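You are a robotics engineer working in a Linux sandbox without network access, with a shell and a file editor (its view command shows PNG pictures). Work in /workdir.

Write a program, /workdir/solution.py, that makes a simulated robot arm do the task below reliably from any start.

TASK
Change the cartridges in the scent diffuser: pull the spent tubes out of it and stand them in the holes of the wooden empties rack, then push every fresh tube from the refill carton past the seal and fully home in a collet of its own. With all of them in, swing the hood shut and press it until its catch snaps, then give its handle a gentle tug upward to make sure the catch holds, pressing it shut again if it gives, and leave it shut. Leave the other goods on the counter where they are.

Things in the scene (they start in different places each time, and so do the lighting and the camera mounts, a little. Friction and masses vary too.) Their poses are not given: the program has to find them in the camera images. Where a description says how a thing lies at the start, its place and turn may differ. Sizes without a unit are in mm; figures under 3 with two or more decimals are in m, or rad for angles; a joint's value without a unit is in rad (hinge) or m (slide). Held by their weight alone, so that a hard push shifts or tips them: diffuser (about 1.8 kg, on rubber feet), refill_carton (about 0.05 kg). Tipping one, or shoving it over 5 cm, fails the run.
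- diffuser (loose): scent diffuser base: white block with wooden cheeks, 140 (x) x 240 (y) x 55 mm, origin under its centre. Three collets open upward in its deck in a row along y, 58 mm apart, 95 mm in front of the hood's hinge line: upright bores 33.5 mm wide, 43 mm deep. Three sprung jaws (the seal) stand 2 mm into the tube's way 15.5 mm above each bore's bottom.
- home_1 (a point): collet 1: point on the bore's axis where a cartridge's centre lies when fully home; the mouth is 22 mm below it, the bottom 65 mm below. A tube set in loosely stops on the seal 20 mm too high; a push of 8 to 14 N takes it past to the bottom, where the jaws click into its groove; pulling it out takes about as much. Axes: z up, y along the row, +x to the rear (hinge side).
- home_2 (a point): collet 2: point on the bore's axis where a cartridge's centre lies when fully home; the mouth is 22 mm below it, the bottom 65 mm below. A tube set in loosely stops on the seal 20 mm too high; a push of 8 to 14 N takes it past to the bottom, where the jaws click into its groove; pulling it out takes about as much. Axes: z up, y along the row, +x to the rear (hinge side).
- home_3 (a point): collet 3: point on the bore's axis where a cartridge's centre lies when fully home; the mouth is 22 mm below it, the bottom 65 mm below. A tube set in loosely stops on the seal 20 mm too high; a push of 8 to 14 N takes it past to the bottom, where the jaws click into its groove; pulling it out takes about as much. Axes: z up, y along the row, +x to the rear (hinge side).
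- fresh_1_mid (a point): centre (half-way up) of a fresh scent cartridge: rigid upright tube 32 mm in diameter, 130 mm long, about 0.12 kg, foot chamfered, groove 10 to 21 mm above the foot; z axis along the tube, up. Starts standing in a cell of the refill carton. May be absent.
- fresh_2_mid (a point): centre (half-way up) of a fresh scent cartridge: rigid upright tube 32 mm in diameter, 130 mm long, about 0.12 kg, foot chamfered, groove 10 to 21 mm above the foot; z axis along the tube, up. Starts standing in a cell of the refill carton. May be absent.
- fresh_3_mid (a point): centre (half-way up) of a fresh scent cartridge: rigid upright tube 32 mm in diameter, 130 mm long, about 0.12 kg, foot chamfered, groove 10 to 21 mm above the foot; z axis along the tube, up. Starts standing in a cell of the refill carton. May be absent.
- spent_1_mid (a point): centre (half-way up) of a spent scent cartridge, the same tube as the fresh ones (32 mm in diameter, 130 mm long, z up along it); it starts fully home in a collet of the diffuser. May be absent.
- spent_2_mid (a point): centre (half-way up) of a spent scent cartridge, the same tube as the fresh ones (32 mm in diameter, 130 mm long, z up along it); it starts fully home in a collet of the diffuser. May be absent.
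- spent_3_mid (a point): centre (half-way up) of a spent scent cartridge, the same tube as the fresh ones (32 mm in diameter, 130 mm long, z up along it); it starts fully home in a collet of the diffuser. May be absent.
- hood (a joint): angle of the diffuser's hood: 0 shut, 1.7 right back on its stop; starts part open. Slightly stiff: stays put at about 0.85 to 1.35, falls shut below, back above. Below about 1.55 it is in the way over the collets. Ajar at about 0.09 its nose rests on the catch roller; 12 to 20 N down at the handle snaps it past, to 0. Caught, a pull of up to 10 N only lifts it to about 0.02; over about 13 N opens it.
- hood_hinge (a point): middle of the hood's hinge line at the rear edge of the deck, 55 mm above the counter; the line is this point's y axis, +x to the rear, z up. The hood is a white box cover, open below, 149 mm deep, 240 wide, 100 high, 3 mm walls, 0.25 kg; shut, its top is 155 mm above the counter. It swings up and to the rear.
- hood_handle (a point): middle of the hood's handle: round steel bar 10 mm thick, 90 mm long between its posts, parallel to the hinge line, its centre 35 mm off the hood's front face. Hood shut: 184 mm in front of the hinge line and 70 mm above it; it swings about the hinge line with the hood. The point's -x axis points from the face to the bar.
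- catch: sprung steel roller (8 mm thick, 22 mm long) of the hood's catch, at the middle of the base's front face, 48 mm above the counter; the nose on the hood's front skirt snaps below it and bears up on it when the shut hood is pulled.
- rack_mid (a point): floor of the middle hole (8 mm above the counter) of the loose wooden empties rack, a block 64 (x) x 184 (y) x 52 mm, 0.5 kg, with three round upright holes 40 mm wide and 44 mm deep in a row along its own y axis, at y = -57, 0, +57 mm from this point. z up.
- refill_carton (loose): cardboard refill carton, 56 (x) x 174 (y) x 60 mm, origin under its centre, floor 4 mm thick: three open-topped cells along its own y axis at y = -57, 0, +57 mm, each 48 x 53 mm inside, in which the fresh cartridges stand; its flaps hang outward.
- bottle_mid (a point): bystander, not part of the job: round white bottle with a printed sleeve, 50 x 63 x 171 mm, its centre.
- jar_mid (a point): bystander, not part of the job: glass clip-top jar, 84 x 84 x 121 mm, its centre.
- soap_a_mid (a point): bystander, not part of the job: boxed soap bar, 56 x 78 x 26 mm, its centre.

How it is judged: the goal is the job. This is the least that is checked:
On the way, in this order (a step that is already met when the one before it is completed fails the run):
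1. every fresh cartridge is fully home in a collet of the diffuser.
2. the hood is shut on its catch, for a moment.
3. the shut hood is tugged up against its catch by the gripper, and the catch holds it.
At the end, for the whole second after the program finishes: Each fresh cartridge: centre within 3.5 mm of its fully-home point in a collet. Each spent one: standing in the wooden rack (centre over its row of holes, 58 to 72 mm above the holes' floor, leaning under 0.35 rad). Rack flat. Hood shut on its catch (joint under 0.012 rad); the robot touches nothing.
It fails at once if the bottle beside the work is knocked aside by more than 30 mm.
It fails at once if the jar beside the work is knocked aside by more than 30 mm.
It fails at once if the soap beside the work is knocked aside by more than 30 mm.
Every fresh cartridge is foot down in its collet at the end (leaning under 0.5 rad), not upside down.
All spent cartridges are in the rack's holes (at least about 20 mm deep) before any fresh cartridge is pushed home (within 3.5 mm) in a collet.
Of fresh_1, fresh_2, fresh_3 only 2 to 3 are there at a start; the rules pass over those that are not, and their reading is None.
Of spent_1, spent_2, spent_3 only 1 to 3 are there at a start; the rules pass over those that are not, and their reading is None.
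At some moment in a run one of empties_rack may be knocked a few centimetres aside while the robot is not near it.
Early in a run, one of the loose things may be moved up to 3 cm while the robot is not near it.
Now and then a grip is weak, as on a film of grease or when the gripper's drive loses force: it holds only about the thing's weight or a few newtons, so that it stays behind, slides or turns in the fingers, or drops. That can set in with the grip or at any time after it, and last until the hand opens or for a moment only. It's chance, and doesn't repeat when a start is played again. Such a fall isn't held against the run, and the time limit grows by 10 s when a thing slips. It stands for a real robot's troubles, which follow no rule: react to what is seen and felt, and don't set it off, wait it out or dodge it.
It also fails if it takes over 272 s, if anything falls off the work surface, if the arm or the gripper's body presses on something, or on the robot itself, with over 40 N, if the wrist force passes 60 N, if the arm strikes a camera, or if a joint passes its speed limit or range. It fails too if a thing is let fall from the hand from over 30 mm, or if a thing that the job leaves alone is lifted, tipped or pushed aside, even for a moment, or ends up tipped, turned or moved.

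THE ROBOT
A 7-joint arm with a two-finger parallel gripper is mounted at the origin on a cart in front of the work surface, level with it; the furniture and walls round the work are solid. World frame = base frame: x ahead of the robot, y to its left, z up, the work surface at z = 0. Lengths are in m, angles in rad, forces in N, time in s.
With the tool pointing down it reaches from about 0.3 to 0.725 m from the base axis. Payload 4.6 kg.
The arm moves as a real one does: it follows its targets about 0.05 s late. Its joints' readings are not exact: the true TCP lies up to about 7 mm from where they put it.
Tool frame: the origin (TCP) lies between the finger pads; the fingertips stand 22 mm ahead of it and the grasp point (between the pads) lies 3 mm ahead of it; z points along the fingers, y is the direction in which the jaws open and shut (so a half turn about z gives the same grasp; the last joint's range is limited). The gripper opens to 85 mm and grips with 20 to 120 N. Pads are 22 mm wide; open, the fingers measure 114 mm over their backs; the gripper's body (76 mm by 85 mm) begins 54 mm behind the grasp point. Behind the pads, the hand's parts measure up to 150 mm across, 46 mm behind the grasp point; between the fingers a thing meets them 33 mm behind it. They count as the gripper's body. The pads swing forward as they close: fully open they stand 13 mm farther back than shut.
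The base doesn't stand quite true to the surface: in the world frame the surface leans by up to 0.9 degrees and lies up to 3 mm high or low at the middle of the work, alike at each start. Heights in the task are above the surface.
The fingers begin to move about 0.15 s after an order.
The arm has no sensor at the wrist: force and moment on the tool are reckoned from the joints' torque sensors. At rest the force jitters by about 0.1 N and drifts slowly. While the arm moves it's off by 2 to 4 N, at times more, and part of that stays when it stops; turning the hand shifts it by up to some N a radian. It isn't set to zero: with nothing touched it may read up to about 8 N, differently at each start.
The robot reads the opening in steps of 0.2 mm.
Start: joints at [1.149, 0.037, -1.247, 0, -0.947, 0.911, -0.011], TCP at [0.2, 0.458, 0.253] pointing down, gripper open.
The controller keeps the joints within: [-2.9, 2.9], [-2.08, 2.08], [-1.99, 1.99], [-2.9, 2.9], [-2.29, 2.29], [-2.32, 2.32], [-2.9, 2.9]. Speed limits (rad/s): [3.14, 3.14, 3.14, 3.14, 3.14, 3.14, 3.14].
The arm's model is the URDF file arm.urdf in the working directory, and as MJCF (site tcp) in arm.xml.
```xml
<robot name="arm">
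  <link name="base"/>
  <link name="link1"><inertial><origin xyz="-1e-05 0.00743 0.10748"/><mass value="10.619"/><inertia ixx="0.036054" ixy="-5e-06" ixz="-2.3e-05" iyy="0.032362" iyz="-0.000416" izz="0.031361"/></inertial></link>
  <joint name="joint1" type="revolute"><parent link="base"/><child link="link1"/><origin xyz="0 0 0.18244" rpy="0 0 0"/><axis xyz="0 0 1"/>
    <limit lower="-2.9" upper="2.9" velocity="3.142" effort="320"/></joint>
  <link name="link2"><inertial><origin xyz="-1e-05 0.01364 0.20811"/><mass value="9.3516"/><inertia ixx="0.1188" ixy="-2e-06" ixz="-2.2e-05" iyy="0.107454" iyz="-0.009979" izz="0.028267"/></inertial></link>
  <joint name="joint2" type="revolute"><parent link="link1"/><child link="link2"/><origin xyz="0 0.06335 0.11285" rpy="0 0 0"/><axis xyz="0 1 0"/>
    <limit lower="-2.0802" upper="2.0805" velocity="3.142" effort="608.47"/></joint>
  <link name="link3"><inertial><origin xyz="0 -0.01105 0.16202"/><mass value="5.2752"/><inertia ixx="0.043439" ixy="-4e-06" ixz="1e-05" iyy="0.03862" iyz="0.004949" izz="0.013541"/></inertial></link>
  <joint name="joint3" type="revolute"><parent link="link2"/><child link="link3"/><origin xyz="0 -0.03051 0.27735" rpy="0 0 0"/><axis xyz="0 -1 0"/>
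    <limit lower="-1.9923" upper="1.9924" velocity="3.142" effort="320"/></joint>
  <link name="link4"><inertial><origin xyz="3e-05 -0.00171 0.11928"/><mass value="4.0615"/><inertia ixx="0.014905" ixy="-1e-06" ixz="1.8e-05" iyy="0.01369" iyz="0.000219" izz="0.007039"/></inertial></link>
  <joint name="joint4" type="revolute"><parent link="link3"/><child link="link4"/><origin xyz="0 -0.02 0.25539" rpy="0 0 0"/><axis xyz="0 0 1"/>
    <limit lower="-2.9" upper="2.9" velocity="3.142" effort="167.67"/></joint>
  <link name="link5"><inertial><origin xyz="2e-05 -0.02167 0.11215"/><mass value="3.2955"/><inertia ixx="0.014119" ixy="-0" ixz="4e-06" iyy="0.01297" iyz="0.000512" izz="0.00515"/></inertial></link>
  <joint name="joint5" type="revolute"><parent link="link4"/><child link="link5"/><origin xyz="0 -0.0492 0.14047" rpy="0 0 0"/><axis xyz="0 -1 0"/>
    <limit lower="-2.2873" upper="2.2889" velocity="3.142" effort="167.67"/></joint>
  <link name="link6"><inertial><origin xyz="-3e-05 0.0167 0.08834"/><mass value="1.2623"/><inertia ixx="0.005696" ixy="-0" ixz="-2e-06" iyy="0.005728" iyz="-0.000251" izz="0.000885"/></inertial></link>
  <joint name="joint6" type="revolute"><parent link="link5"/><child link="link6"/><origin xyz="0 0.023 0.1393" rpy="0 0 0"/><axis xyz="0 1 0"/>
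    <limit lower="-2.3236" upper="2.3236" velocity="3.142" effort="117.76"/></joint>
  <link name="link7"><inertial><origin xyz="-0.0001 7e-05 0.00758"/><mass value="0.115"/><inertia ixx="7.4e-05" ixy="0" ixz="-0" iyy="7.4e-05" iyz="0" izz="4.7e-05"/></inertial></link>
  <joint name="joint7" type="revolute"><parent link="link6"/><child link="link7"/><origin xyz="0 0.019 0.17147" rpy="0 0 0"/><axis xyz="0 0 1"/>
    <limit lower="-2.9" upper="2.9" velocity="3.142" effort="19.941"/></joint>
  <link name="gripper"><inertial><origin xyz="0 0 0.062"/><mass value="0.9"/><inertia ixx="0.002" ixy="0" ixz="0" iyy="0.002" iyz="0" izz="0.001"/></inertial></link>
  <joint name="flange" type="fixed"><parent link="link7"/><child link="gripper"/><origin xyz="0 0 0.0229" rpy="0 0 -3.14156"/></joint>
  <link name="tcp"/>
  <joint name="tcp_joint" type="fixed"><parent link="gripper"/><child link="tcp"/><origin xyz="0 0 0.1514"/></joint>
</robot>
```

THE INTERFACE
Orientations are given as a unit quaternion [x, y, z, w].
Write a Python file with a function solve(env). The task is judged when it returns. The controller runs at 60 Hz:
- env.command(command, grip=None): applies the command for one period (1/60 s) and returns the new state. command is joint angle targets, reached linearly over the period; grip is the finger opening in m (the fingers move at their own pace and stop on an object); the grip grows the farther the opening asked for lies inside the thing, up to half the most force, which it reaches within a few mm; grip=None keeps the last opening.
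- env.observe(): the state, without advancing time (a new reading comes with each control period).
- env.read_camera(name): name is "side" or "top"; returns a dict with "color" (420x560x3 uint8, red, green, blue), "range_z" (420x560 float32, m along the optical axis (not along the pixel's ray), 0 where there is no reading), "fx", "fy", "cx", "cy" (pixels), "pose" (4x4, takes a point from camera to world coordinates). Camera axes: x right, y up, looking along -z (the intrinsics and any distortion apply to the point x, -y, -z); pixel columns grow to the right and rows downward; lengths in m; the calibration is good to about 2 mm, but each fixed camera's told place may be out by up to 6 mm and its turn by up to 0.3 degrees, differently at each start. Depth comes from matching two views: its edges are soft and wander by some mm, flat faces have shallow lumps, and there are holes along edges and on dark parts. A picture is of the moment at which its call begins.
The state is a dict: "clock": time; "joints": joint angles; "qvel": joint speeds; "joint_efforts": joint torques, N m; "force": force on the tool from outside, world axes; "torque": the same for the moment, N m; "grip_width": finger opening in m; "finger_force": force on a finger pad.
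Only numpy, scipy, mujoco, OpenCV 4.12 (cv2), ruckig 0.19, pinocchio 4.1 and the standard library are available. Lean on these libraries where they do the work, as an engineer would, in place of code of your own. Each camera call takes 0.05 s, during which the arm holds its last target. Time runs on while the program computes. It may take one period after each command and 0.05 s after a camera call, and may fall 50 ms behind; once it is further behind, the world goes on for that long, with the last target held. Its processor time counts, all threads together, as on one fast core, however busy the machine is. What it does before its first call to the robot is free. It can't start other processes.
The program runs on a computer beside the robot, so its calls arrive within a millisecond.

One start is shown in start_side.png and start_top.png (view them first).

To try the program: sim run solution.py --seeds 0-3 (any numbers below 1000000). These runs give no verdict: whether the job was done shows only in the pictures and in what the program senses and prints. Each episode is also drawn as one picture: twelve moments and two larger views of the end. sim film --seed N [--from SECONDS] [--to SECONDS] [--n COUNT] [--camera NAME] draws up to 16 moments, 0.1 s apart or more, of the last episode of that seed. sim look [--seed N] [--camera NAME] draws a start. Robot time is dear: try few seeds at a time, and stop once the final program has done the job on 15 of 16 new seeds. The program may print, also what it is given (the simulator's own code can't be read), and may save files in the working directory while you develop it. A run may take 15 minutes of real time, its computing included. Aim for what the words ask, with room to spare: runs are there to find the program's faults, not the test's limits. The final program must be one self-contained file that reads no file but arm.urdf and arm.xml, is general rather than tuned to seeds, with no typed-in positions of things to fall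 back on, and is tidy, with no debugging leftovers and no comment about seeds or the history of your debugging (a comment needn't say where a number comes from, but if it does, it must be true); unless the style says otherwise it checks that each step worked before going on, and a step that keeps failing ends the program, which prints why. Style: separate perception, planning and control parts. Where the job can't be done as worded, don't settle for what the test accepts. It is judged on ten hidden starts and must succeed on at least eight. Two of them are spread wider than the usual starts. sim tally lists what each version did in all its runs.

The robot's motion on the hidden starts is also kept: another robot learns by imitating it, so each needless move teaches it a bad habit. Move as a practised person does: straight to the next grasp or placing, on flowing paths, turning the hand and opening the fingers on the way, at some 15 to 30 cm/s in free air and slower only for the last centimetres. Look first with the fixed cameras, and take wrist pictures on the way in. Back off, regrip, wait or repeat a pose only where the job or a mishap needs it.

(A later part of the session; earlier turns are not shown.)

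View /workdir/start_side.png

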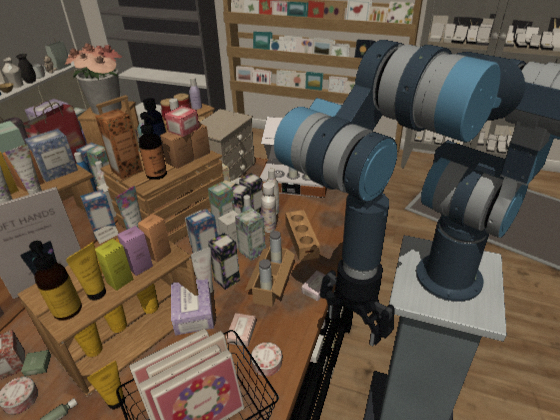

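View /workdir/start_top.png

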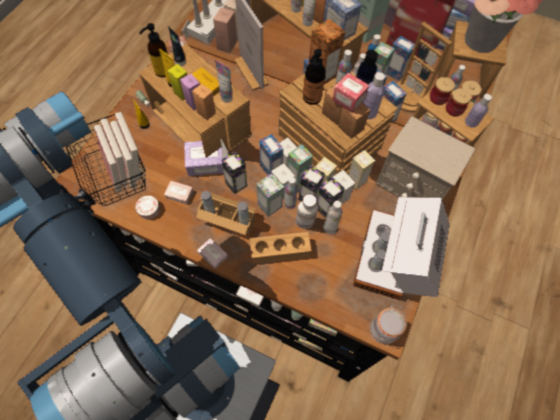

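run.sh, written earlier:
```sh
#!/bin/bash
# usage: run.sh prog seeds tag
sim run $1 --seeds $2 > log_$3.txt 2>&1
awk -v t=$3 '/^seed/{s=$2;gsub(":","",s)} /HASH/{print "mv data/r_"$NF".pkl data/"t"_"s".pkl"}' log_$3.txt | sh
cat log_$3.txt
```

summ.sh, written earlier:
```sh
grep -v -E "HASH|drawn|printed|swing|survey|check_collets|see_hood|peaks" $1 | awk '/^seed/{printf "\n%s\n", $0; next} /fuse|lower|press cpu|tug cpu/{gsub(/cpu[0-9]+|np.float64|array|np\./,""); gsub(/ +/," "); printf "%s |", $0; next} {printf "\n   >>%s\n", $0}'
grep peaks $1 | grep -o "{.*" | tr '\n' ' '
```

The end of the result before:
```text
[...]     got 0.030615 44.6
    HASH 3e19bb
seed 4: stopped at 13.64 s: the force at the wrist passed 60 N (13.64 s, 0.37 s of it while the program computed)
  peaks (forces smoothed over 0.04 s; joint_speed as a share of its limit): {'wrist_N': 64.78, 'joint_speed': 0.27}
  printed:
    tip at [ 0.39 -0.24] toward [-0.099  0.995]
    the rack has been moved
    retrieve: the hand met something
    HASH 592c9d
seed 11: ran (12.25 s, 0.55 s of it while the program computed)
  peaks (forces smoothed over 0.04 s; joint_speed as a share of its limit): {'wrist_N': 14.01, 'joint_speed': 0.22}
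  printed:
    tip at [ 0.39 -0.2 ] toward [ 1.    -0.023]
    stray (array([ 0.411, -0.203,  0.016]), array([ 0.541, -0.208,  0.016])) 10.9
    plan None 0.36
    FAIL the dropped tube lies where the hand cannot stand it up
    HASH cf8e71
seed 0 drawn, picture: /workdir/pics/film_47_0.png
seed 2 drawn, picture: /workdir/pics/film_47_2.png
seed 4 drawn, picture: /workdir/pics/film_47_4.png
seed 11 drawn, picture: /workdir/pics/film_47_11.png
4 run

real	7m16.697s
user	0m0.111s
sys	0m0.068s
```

```bash
cd /workdir; cat > v.py <<'E'
from off import *
ims=[]
for s in(0,2,4,11):
    for P,ps,t in looks(L(f'd_{s}')):
        if len(ps)==1 and ps[0].name=='top': ims.append(overlay(ps[0],[],(190,180,440,320),4))
cv2.imwrite('pics/a.png',tile(ims,2))
E
python v.py; python w.py d_4 5 14 pics/b.png; sim film --seed 0 --from 32 --to 44 --n 12
```

View /workdir/pics/a.png

View /workdir/pics/film_47_4.png

View /workdir/pics/film_47_0.png

```text
picture: /workdir/pics/part_0_0.png
```

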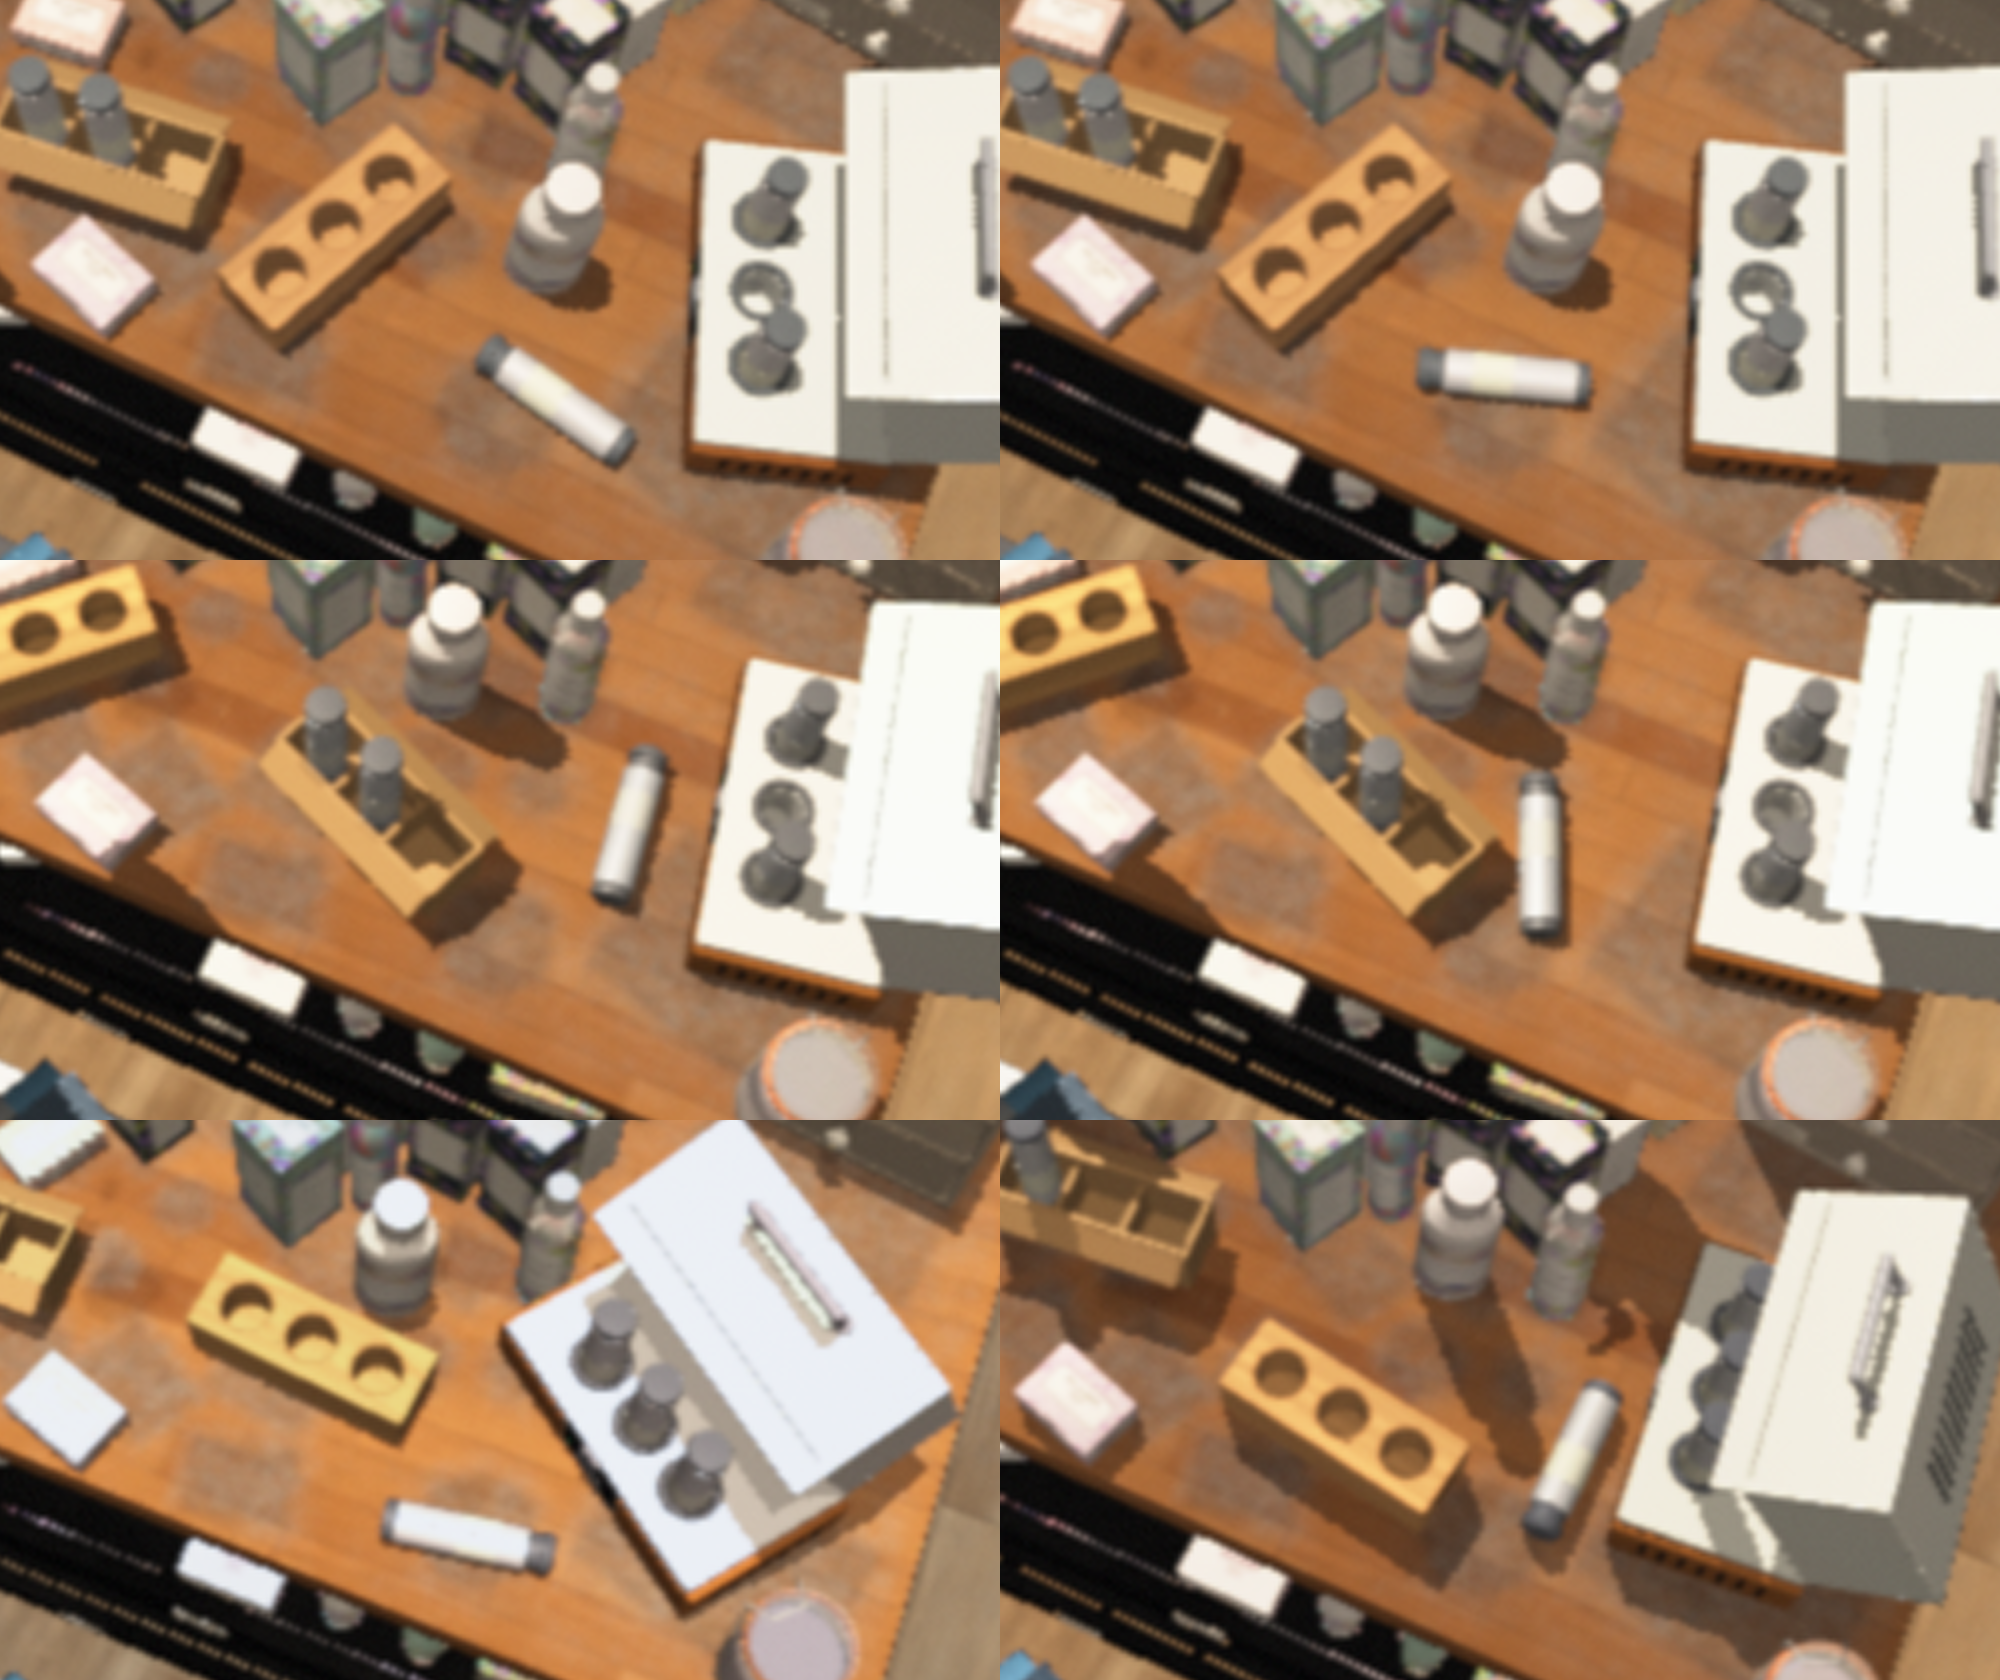

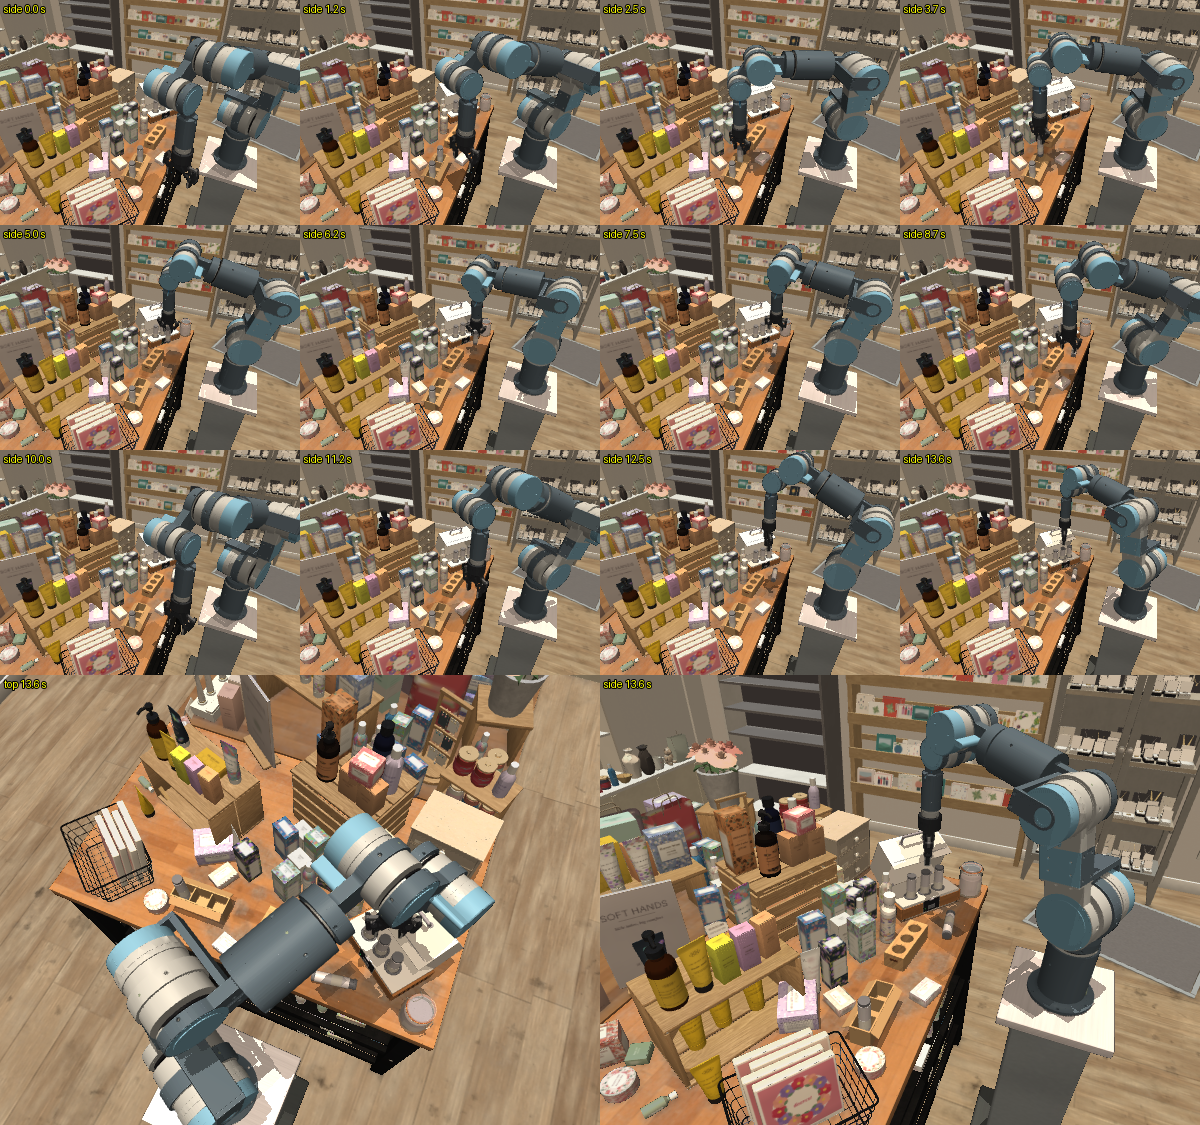

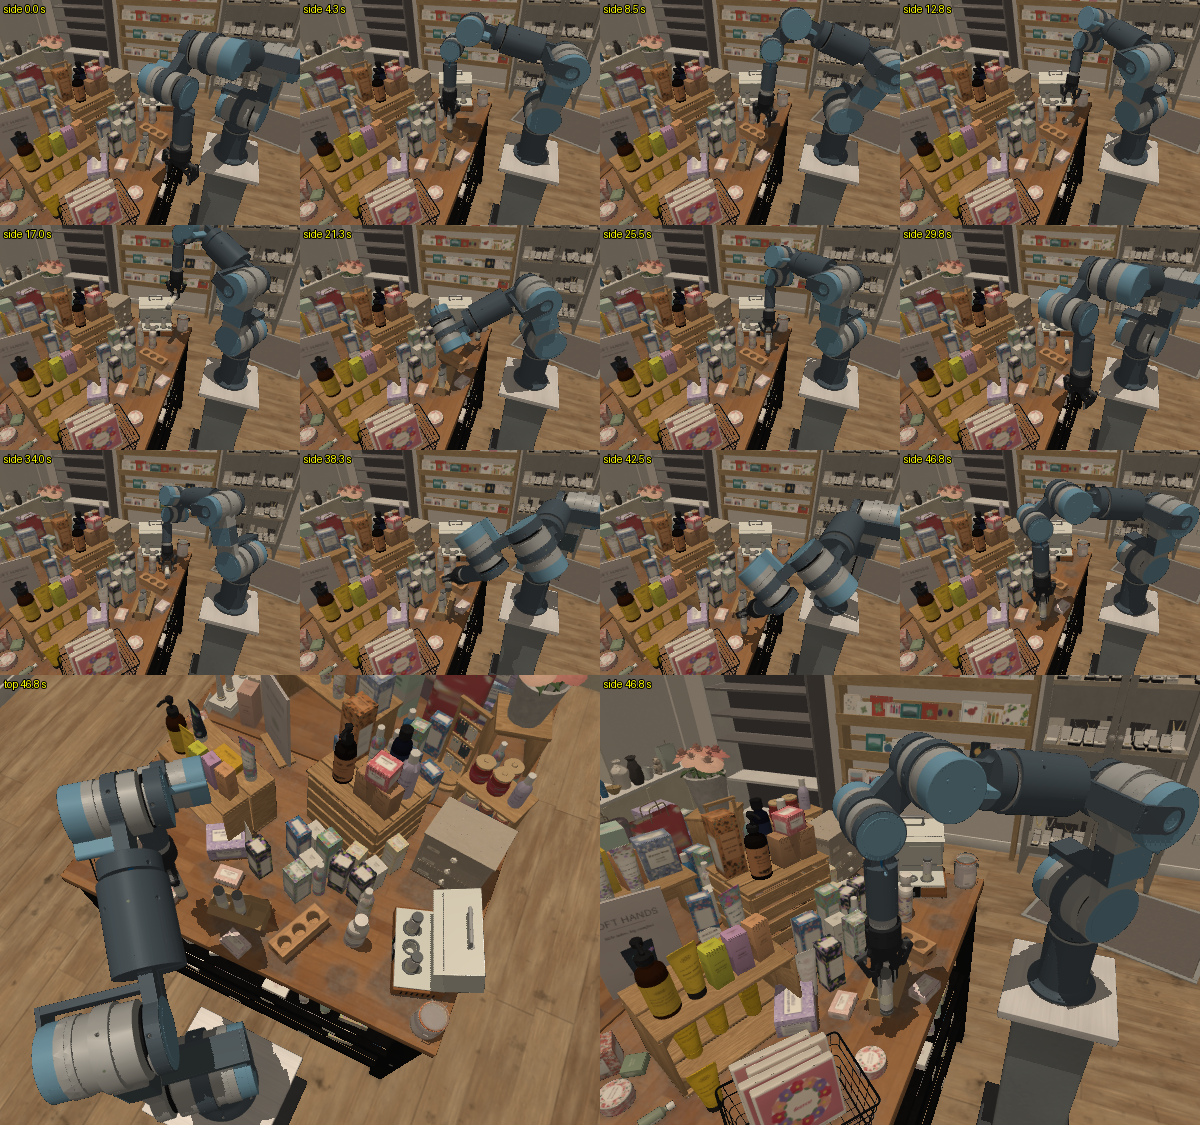

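```bash
cd /workdir; python - <<'E'
import ed
from ed import *
rep('''        for foot in self.standing_tubes():
            new &= ~top.covered(tube_corners(foot), 2)''','''        for foot in self.standing_tubes() + [self.collet(i) + lift * UP for i in range(3) for lift in (0, 0.02)]:
            new &= ~top.covered(tube_corners(foot), 2)''')
rep('''a grey thing that was not there at the start and is no known one."""''','''a grey thing outside the collets that was not there at the start."""''')
cut('''        known = set(see.loaded)''','''        _, pose = self.choose({"stray"''','''        tube, known = see.find_stray(top), set(see.loaded)
        see.check_collets([top])
        caught, see.loaded = see.loaded - known, known
        if tube is not None:
            foot, head = tube
            holes = [i for i in range(3) if np.linalg.norm(see.hole(i) - foot) < 0.012]
            if head[2] - foot[2] < 0.1:
                foot = self.stand_up(foot, head, see.free_spots(top))
                see.see_stray(see.take("side", "top"), foot)
            elif spent and holes:
                see.racked.update(holes)
                return False
            else:
                see.see_stray([top], foot)
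        elif not caught:
            raise Failure("the dropped tube is not seen")
        elif spent:
            # It may stand on the seal, higher than it did.
            foot = see.collet(caught.pop()) + 0.006 * UP
            self.belief.reset("stray", foot[:2])
            see.stray_floor = foot[2]
        else:
            collet = caught.pop()
            _, pose = self.plan.tube_grip(see.collet(collet), hand.pose[3], self.TUBE_OPENING, facing_camera=True)
            self.travel(shifted(pose, 0.016 * UP), 0.075 * UP, slow_end=[(0.015, 0.09)])
            self.push_home(collet)
            self.leave_collet(collet)
            return False
''')
rep('see.see_hand, depth)','see.see_hand, CARTON_Z if see.stray_floor else 0.0)')
rep('def reachable(self, q, corners):','def reachable(self, q, corners, overhead):')
rep('''with room to spare."""
        arm''','''with room to spare.

        overhead is the height map, widened by the size of the wrist's housings."""
        arm''')
rep('.min() < 0.22 or wrist[:, 2].min() < 0.2):','.min() < 0.22\n                        or (wrist[:, 2] < np.maximum(overhead[Plan.cells(wrist)] + 0.08, 0.16)).any()):')
rep('overhead = cv2.dilate(heights, np.ones((55, 55)))','overhead = cv2.dilate(heights, Plan.disc(0.125))')
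rep('approach[np.r_[0, 1:42:5, 42]])','approach[np.r_[0, 1:42:5, 42]], overhead)')
rep('self.reachable(q_grip, carry)','self.reachable(q_grip, carry, overhead)')
rep('for lean in (0.8, 0.6, 0.4):','for lean in (0.8, 0.6, 0.4, 0.2):')
save()
E
cat > v.py <<'E'
from off import *
from multiprocessing import Pool
def one(s):
    e=start(s);P=S.Perception(e,S.Belief(S.Arm()));P.survey();b=P.belief;b.reset('diffuser',1.7,3);pl=S.Planner(P)
    q=e.pics[0][1]['joints'];st=S.hand_pose(*b.hand(q),0);rng=np.random.default_rng(s);H=cv2.dilate(pl.heights(),S.Plan.disc(.016));spots=P.free_spots(P.first);out=[]
    while len(out)<8:
        c=np.array([rng.uniform(.36,.6),rng.uniform(-.25,.3),.016]);a=rng.uniform(0,6.28);d=np.array([np.cos(a),np.sin(a),0])*.065
        if H[S.Plan.cells(np.linspace(c-d,c+d,12))].max()>.02: continue
        t=time.process_time();r=pl.standing_up(q,st,c-d,c+d,spots);out.append((r is not None,time.process_time()-t,*c[:2],a))
    return out
with Pool(4) as p: R=np.array(sum(p.map(one,range(8)),[]))
print(R[:,0].mean(),R[:,1].max(),np.median(R[:,1]));print(R[R[:,0]==0].round(2))
E
OMP_NUM_THREADS=1 python v.py; sed -i "s/wrap(S.Controller,'close_on',lambda s,a,r:(r,s.state\['grip_width'\],round(s.state\['finger_force'\])),True)/wrap(S.Controller,'close_on',None,True)/" dev.py
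```

```bash
cd /workdir; time ./run.sh dev.py 12,13,18,19,21,22,23,24 e >/dev/null; sh summ.sh log_e.txt; python slips.py e
```

```text
0.515625 8.213777145000002 0.5964535849999999
[[ 0.    0.6   0.46 -0.14  0.57]
 [ 0.    0.66  0.37 -0.04  2.7 ]
 [ 0.    4.75  0.43 -0.1   5.42]
 [ 0.    0.59  0.49 -0.2   6.17]
 [ 0.    0.59  0.5  -0.2   2.46]
 [ 0.    0.57  0.44  0.18  1.9 ]
 [ 0.    0.57  0.41 -0.11  4.71]
 [ 0.    0.63  0.42  0.17  1.33]
 [ 0.    3.73  0.36 -0.11  2.65]
 [ 0.    0.6   0.56 -0.19  6.08]
 [ 0.    0.63  0.4   0.16  4.72]
 [ 0.    0.61  0.48 -0.06  1.64]
 [ 0.    0.66  0.38  0.23  5.5 ]
 [ 0.    0.66  0.52  0.07  4.38]
 [ 0.    0.59  0.38  0.27  1.52]
 [ 0.    0.59  0.53  0.15  5.97]
 [ 0.    0.58  0.39  0.19  1.84]
 [ 0.    0.59  0.4  -0.11  6.25]
 [ 0.    0.67  0.5   0.15  3.39]
 [ 0.    0.63  0.4   0.12  0.56]
 [ 0.    0.66  0.43  0.23  0.4 ]
 [ 0.    0.57  0.42 -0.07  5.02]
 [ 0.    0.56  0.46  0.27  3.49]
 [ 0.    0.57  0.41 -0.04  5.01]
 [ 0.    4.44  0.37  0.04  3.  ]
 [ 0.    0.58  0.52 -0.07  4.27]
 [ 0.    0.61  0.49 -0.14  3.6 ]
 [ 0.    0.56  0.38  0.22  5.68]
 [ 0.    0.59  0.46 -0.16  0.72]
 [ 0.    4.84  0.37  0.03  2.93]
 [ 0.    0.6   0.4  -0.01  1.5 ]]
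```

```text

seed 12: ran (47.05 s, 0.55 s of it while the program computed)
 fuse diffuser [-0.1 3.6 -0.9] True |
   >>    the rack has been moved
 12.70 lower -2.3 | 19.33 lower 1.0 | fuse diffuser [ 0.9 1.8 -1. ] True |
   >>    the grip is weak: taking a new one
 24.18 lower None |
   >>    the grip is weak: taking a new one
 25.62 lower None | 28.70 lower 1.0 | fuse diffuser [-0.9 1.4 -1. ] True | 35.65 lower 0.7 | fuse diffuser [-0.1 0.7 -0.7] True | 42.12 press (True, (-0.024), ([-0.2, -1.2, 4.3])) | 43.30 tug (True_, (-0.018), ([-1.2, -1.4, 4.4])) |
   >>    done: 1 taken out, 3 put in, hood shut and tested

seed 13: ran (39.75 s, 0.42 s of it while the program computed)
 fuse diffuser [-0.2 0.7 -0.1] True | 11.40 lower -0.5 | 19.35 lower -0.6 | fuse diffuser [0.3 0.8 0.6] True | 28.35 lower 0.1 | fuse diffuser [ 0.9 0.4 -0.1] True | 34.88 press (True, (-0.017), ([-0.5, -1.4, 5. ])) | 36.00 tug (True_, (-0.011), ([-1.2, -1.4, 5.2])) |
   >>    done: 1 taken out, 2 put in, hood shut and tested

seed 18: ran (58.42 s, 0.63 s of it while the program computed)
 fuse diffuser [-0.2 2.4 -0.3] True | 12.78 lower -3.6 | fuse diffuser [-0.1 0.8 -0.5] True | 22.93 lower 33.5 |
   >>    the rack has been moved
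 fuse diffuser [-0.2 0.8 -0.5] True | 32.60 lower -5.3 | 40.27 lower 1.4 | fuse diffuser [-0.4 1.1 -1.4] True | 47.23 lower 1.3 | fuse diffuser [ 0.9 0.6 -1.3] True | 53.60 press (True, (-0.013), ([-0.2, -0.9, 3.6])) | 54.72 tug (True_, (-0.007), ([-1. , -1.1, 3.7])) |
   >>    done: 3 taken out, 2 put in, hood shut and tested

seed 19: ran (66.72 s, 0.8 s of it while the program computed)

   >>    the rack has been moved
 fuse diffuser [-0.3 2.6 -0.5] True | 13.72 lower -1.1 | fuse diffuser [ 0.1 1. -0.7] True | 23.79 lower -0.5 | fuse diffuser [ 0.2 0.8 -0.6] True | 34.06 lower -0.0 | 41.12 lower 0.4 | fuse diffuser [-1. 1.8 -0.4] True | 47.88 lower 0.4 | fuse diffuser [ 0.2 0.7 -0.4] True | 55.14 lower 0.6 | fuse diffuser [-1.4 1. -0.6] True | 61.74 press (True, (-0.019), ([-0.2, -1.3, 4.2])) | 62.88 tug (True_, (-0.013), ([-0.8, -1.3, 4.3])) |
   >>    done: 3 taken out, 3 put in, hood shut and tested

seed 21: ran (53.63 s, 0.5 s of it while the program computed)
 fuse diffuser [ 0.1 1.1 -0.3] True | 12.27 lower -2.1 | fuse diffuser [-0.3 0.4 -0.7] True | 21.67 lower -1.5 | 28.52 lower 0.4 | fuse diffuser [ 0.2 0.4 -0.4] True | 35.33 lower -0.0 | fuse diffuser [1. 0.9 0. ] True | 42.10 lower 0.5 | fuse diffuser [ 0.2 0.4 -0.5] True | 48.65 press (True, (-0.021), ([ 0.3, -0.4, 5.3])) | 49.80 tug (True_, (-0.017), ([-0.6, -0.5, 5.5])) |
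   >>    done: 2 taken out, 3 put in, hood shut and tested

seed 22: ran (51.29 s, 0.59 s of it while the program computed)

   >>    the rack has been moved
 fuse diffuser [ 0.3 0.4 -0.3] True |
   >>    the grip is weak: taking a new one
 9.91 lower None | 14.91 lower -1.7 |
   >>    the grip is weak: taking a new one
 19.99 lower None |
   >>    the grip is weak: taking a new one
 22.44 lower None | 25.61 lower 1.6 | fuse diffuser [ 0.4 0.4 -1.6] True | 33.21 lower 1.7 | fuse diffuser [ 0.6 0.4 -1.7] True | 39.66 lower 1.0 | fuse diffuser [ 0.1 0.2 -1. ] True | 46.27 press (True, (-0.023), ([ 0.9, -1.3, 4.3])) | 47.42 tug (True_, (-0.017), ([ 0.2, -1. , 4.6])) |
   >>    done: 1 taken out, 3 put in, hood shut and tested

seed 23: stopped at 67.08 s: the program stopped with an error, or used up its computing time (67.08 s, 0.64 s of it while the program computed)

   >>    Traceback (most recent call last):

   >>      File "/workdir/dev.py", line 36, in solve

   >>        finally: env.save()

   >>                 ~~~~~~~~^^

   >>      File "/workdir/rec.py", line 12, in save

   >>        ~~~~~~~~~~~^^^^^^^^^^^^^^^^^^^^^^^^^^^^^^^^^^^^^^^^^^^^^^^^^^^^^^^^^^^^^^^^^^^^^^^^^^^^^^^^^^^^

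   >>    OSError: [Errno 27] File too large
 fuse diffuser [-0.2 1.6 -0.5] True | 12.06 lower -1.0 |
   >>    gripping a spent cartridge: the fingers missed the tube
 fuse diffuser [ 0.1 0.8 -0.5] True | 22.41 lower -0.9 | fuse diffuser [ 0. 0.6 -0.4] True | 30.06 lower -0.6 | 37.49 lower 6.3 | 46.58 lower -0.1 | fuse diffuser [0.3 1.3 0.1] True |
   >>    the grip is weak: taking a new one
 52.49 lower None | 56.89 lower 0.8 | fuse diffuser [ 1.5 0.8 -0.8] True | 63.56 press (True, (-0.022), ([ 0.8, -1.5, 4. ])) | 64.71 tug (True_, (-0.017), ([ 0.1, -1.5, 4.2])) |
   >>    done: 3 taken out, 3 put in, hood shut and tested

seed 24: stopped at 71.44 s: the program stopped with an error, or used up its computing time (71.44 s, 0.49 s of it while the program computed)

   >>    Traceback (most recent call last):

   >>      File "/workdir/dev.py", line 36, in solve

   >>        finally: env.save()

   >>                 ~~~~~~~~^^

   >>      File "/workdir/rec.py", line 12, in save

   >>        ~~~~~~~~~~~^^^^^^^^^^^^^^^^^^^^^^^^^^^^^^^^^^^^^^^^^^^^^^^^^^^^^^^^^^^^^^^^^^^^^^^^^^^^^^^^^^^^

   >>    OSError: [Errno 27] File too large

   >>    gripping a spent cartridge: the fingers missed the tube
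 fuse diffuser [ 0.5 2.5 -0.7] True | 16.02 lower -1.5 | fuse diffuser [-0.1 1.1 -0.6] True | 23.86 lower -1.6 | fuse diffuser [ 0.2 0.9 -0.6] True |
   >>    the grip is weak: taking a new one
 28.61 lower None | 32.94 lower -0.0 | 40.48 lower 0.9 | fuse diffuser [ 0.5 1.9 -0.9] True | 50.83 lower 5.0 | 61.04 lower 0.0 | fuse diffuser [ 1.9 1.9 -0. ] True | 67.83 press (True, (-0.022), ([-0.6, -1.3, 5.8])) | 68.97 tug (True_, (-0.016), ([-1.3, -1. , 6. ])) |
   >>    done: 3 taken out, 3 put in, hood shut and tested

   >>8 run
{'wrist_N': 25.52, 'joint_speed': 0.54} {'wrist_N': 22.72, 'joint_speed': 0.42} {'wrist_N': 23.2, 'joint_speed': 0.52} {'wrist_N': 21.77, 'joint_speed': 0.41} {'wrist_N': 24.15, 'joint_speed': 0.49} {'wrist_N': 20.72, 'joint_speed': 0.46} {'wrist_N': 23.82, 'joint_speed': 0.37} {'wrist_N': 21.14, 'joint_speed': 0.28} e_12 0.022 weak 24.18 to release 24.62 min 22.9 med 23.3
e_12 0.022 weak 25.62 to release 25.77 min 24.9 med 25.8
e_18 0.022 weak 19.38 23.77 min 25.4
e_18 0.022 weak 29.0 to release 35.23 min 23.3 med 23.3
e_22 0.022 weak 9.91 to release 9.93 min 32.1 med 32.1
e_22 0.022 weak 19.98 to release 21.46 min 16.0 med 16.0
e_22 0.022 weak 22.42 to release 22.59 min 9.0 med 10.0
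sh: line 7: syntax error near unexpected token `('
sh: line 7: `mv data/r_print('HASH',s.id).pkl data/e_23.pkl'

real	20m26.713s
user	0m0.096s
sys	0m0.097s
```

```bash
cd /workdir; rm -f data/r_*.pkl data/a_*.pkl data/e1* data/e2*; python w.py e_18 18.5 36 pics/a.png; cat > v.py <<'E'
from off import *
ims=[]
for P,ps,t in looks(L('e_18')):
    for p in ps:
        if p.name=='side' and 11<t<37:
            u=p.project(P.hole(1)).astype(int);im=overlay(p,[S.to_counter(P.belief['rack'],S.RACK_OUTLINE)[::2]],(u[0]-45,u[1]-110,u[0]+45,u[1]+45),4).copy();cv2.putText(im,f'{t:.1f}',(3,15),0,.6,(0,255,0),2);ims.append(im);print(t,P.belief['rack'])
cv2.imwrite('pics/b.png',tile(ims,5))
E
python v.py
```

View /workdir/pics/a.png

View /workdir/pics/b.png

```text
12.1667 [0.46  0.298 0.214]
14.2833 [0.46  0.297 0.215]
17.3667 [0.461 0.295 0.214]
21.3333 [0.461 0.295 0.215]
23.85 [0.461 0.295 0.214]
27.1833 [0.461 0.295 0.215]
31.05 [0.49  0.297 0.164]
35.2333 [0.49  0.297 0.164]
```

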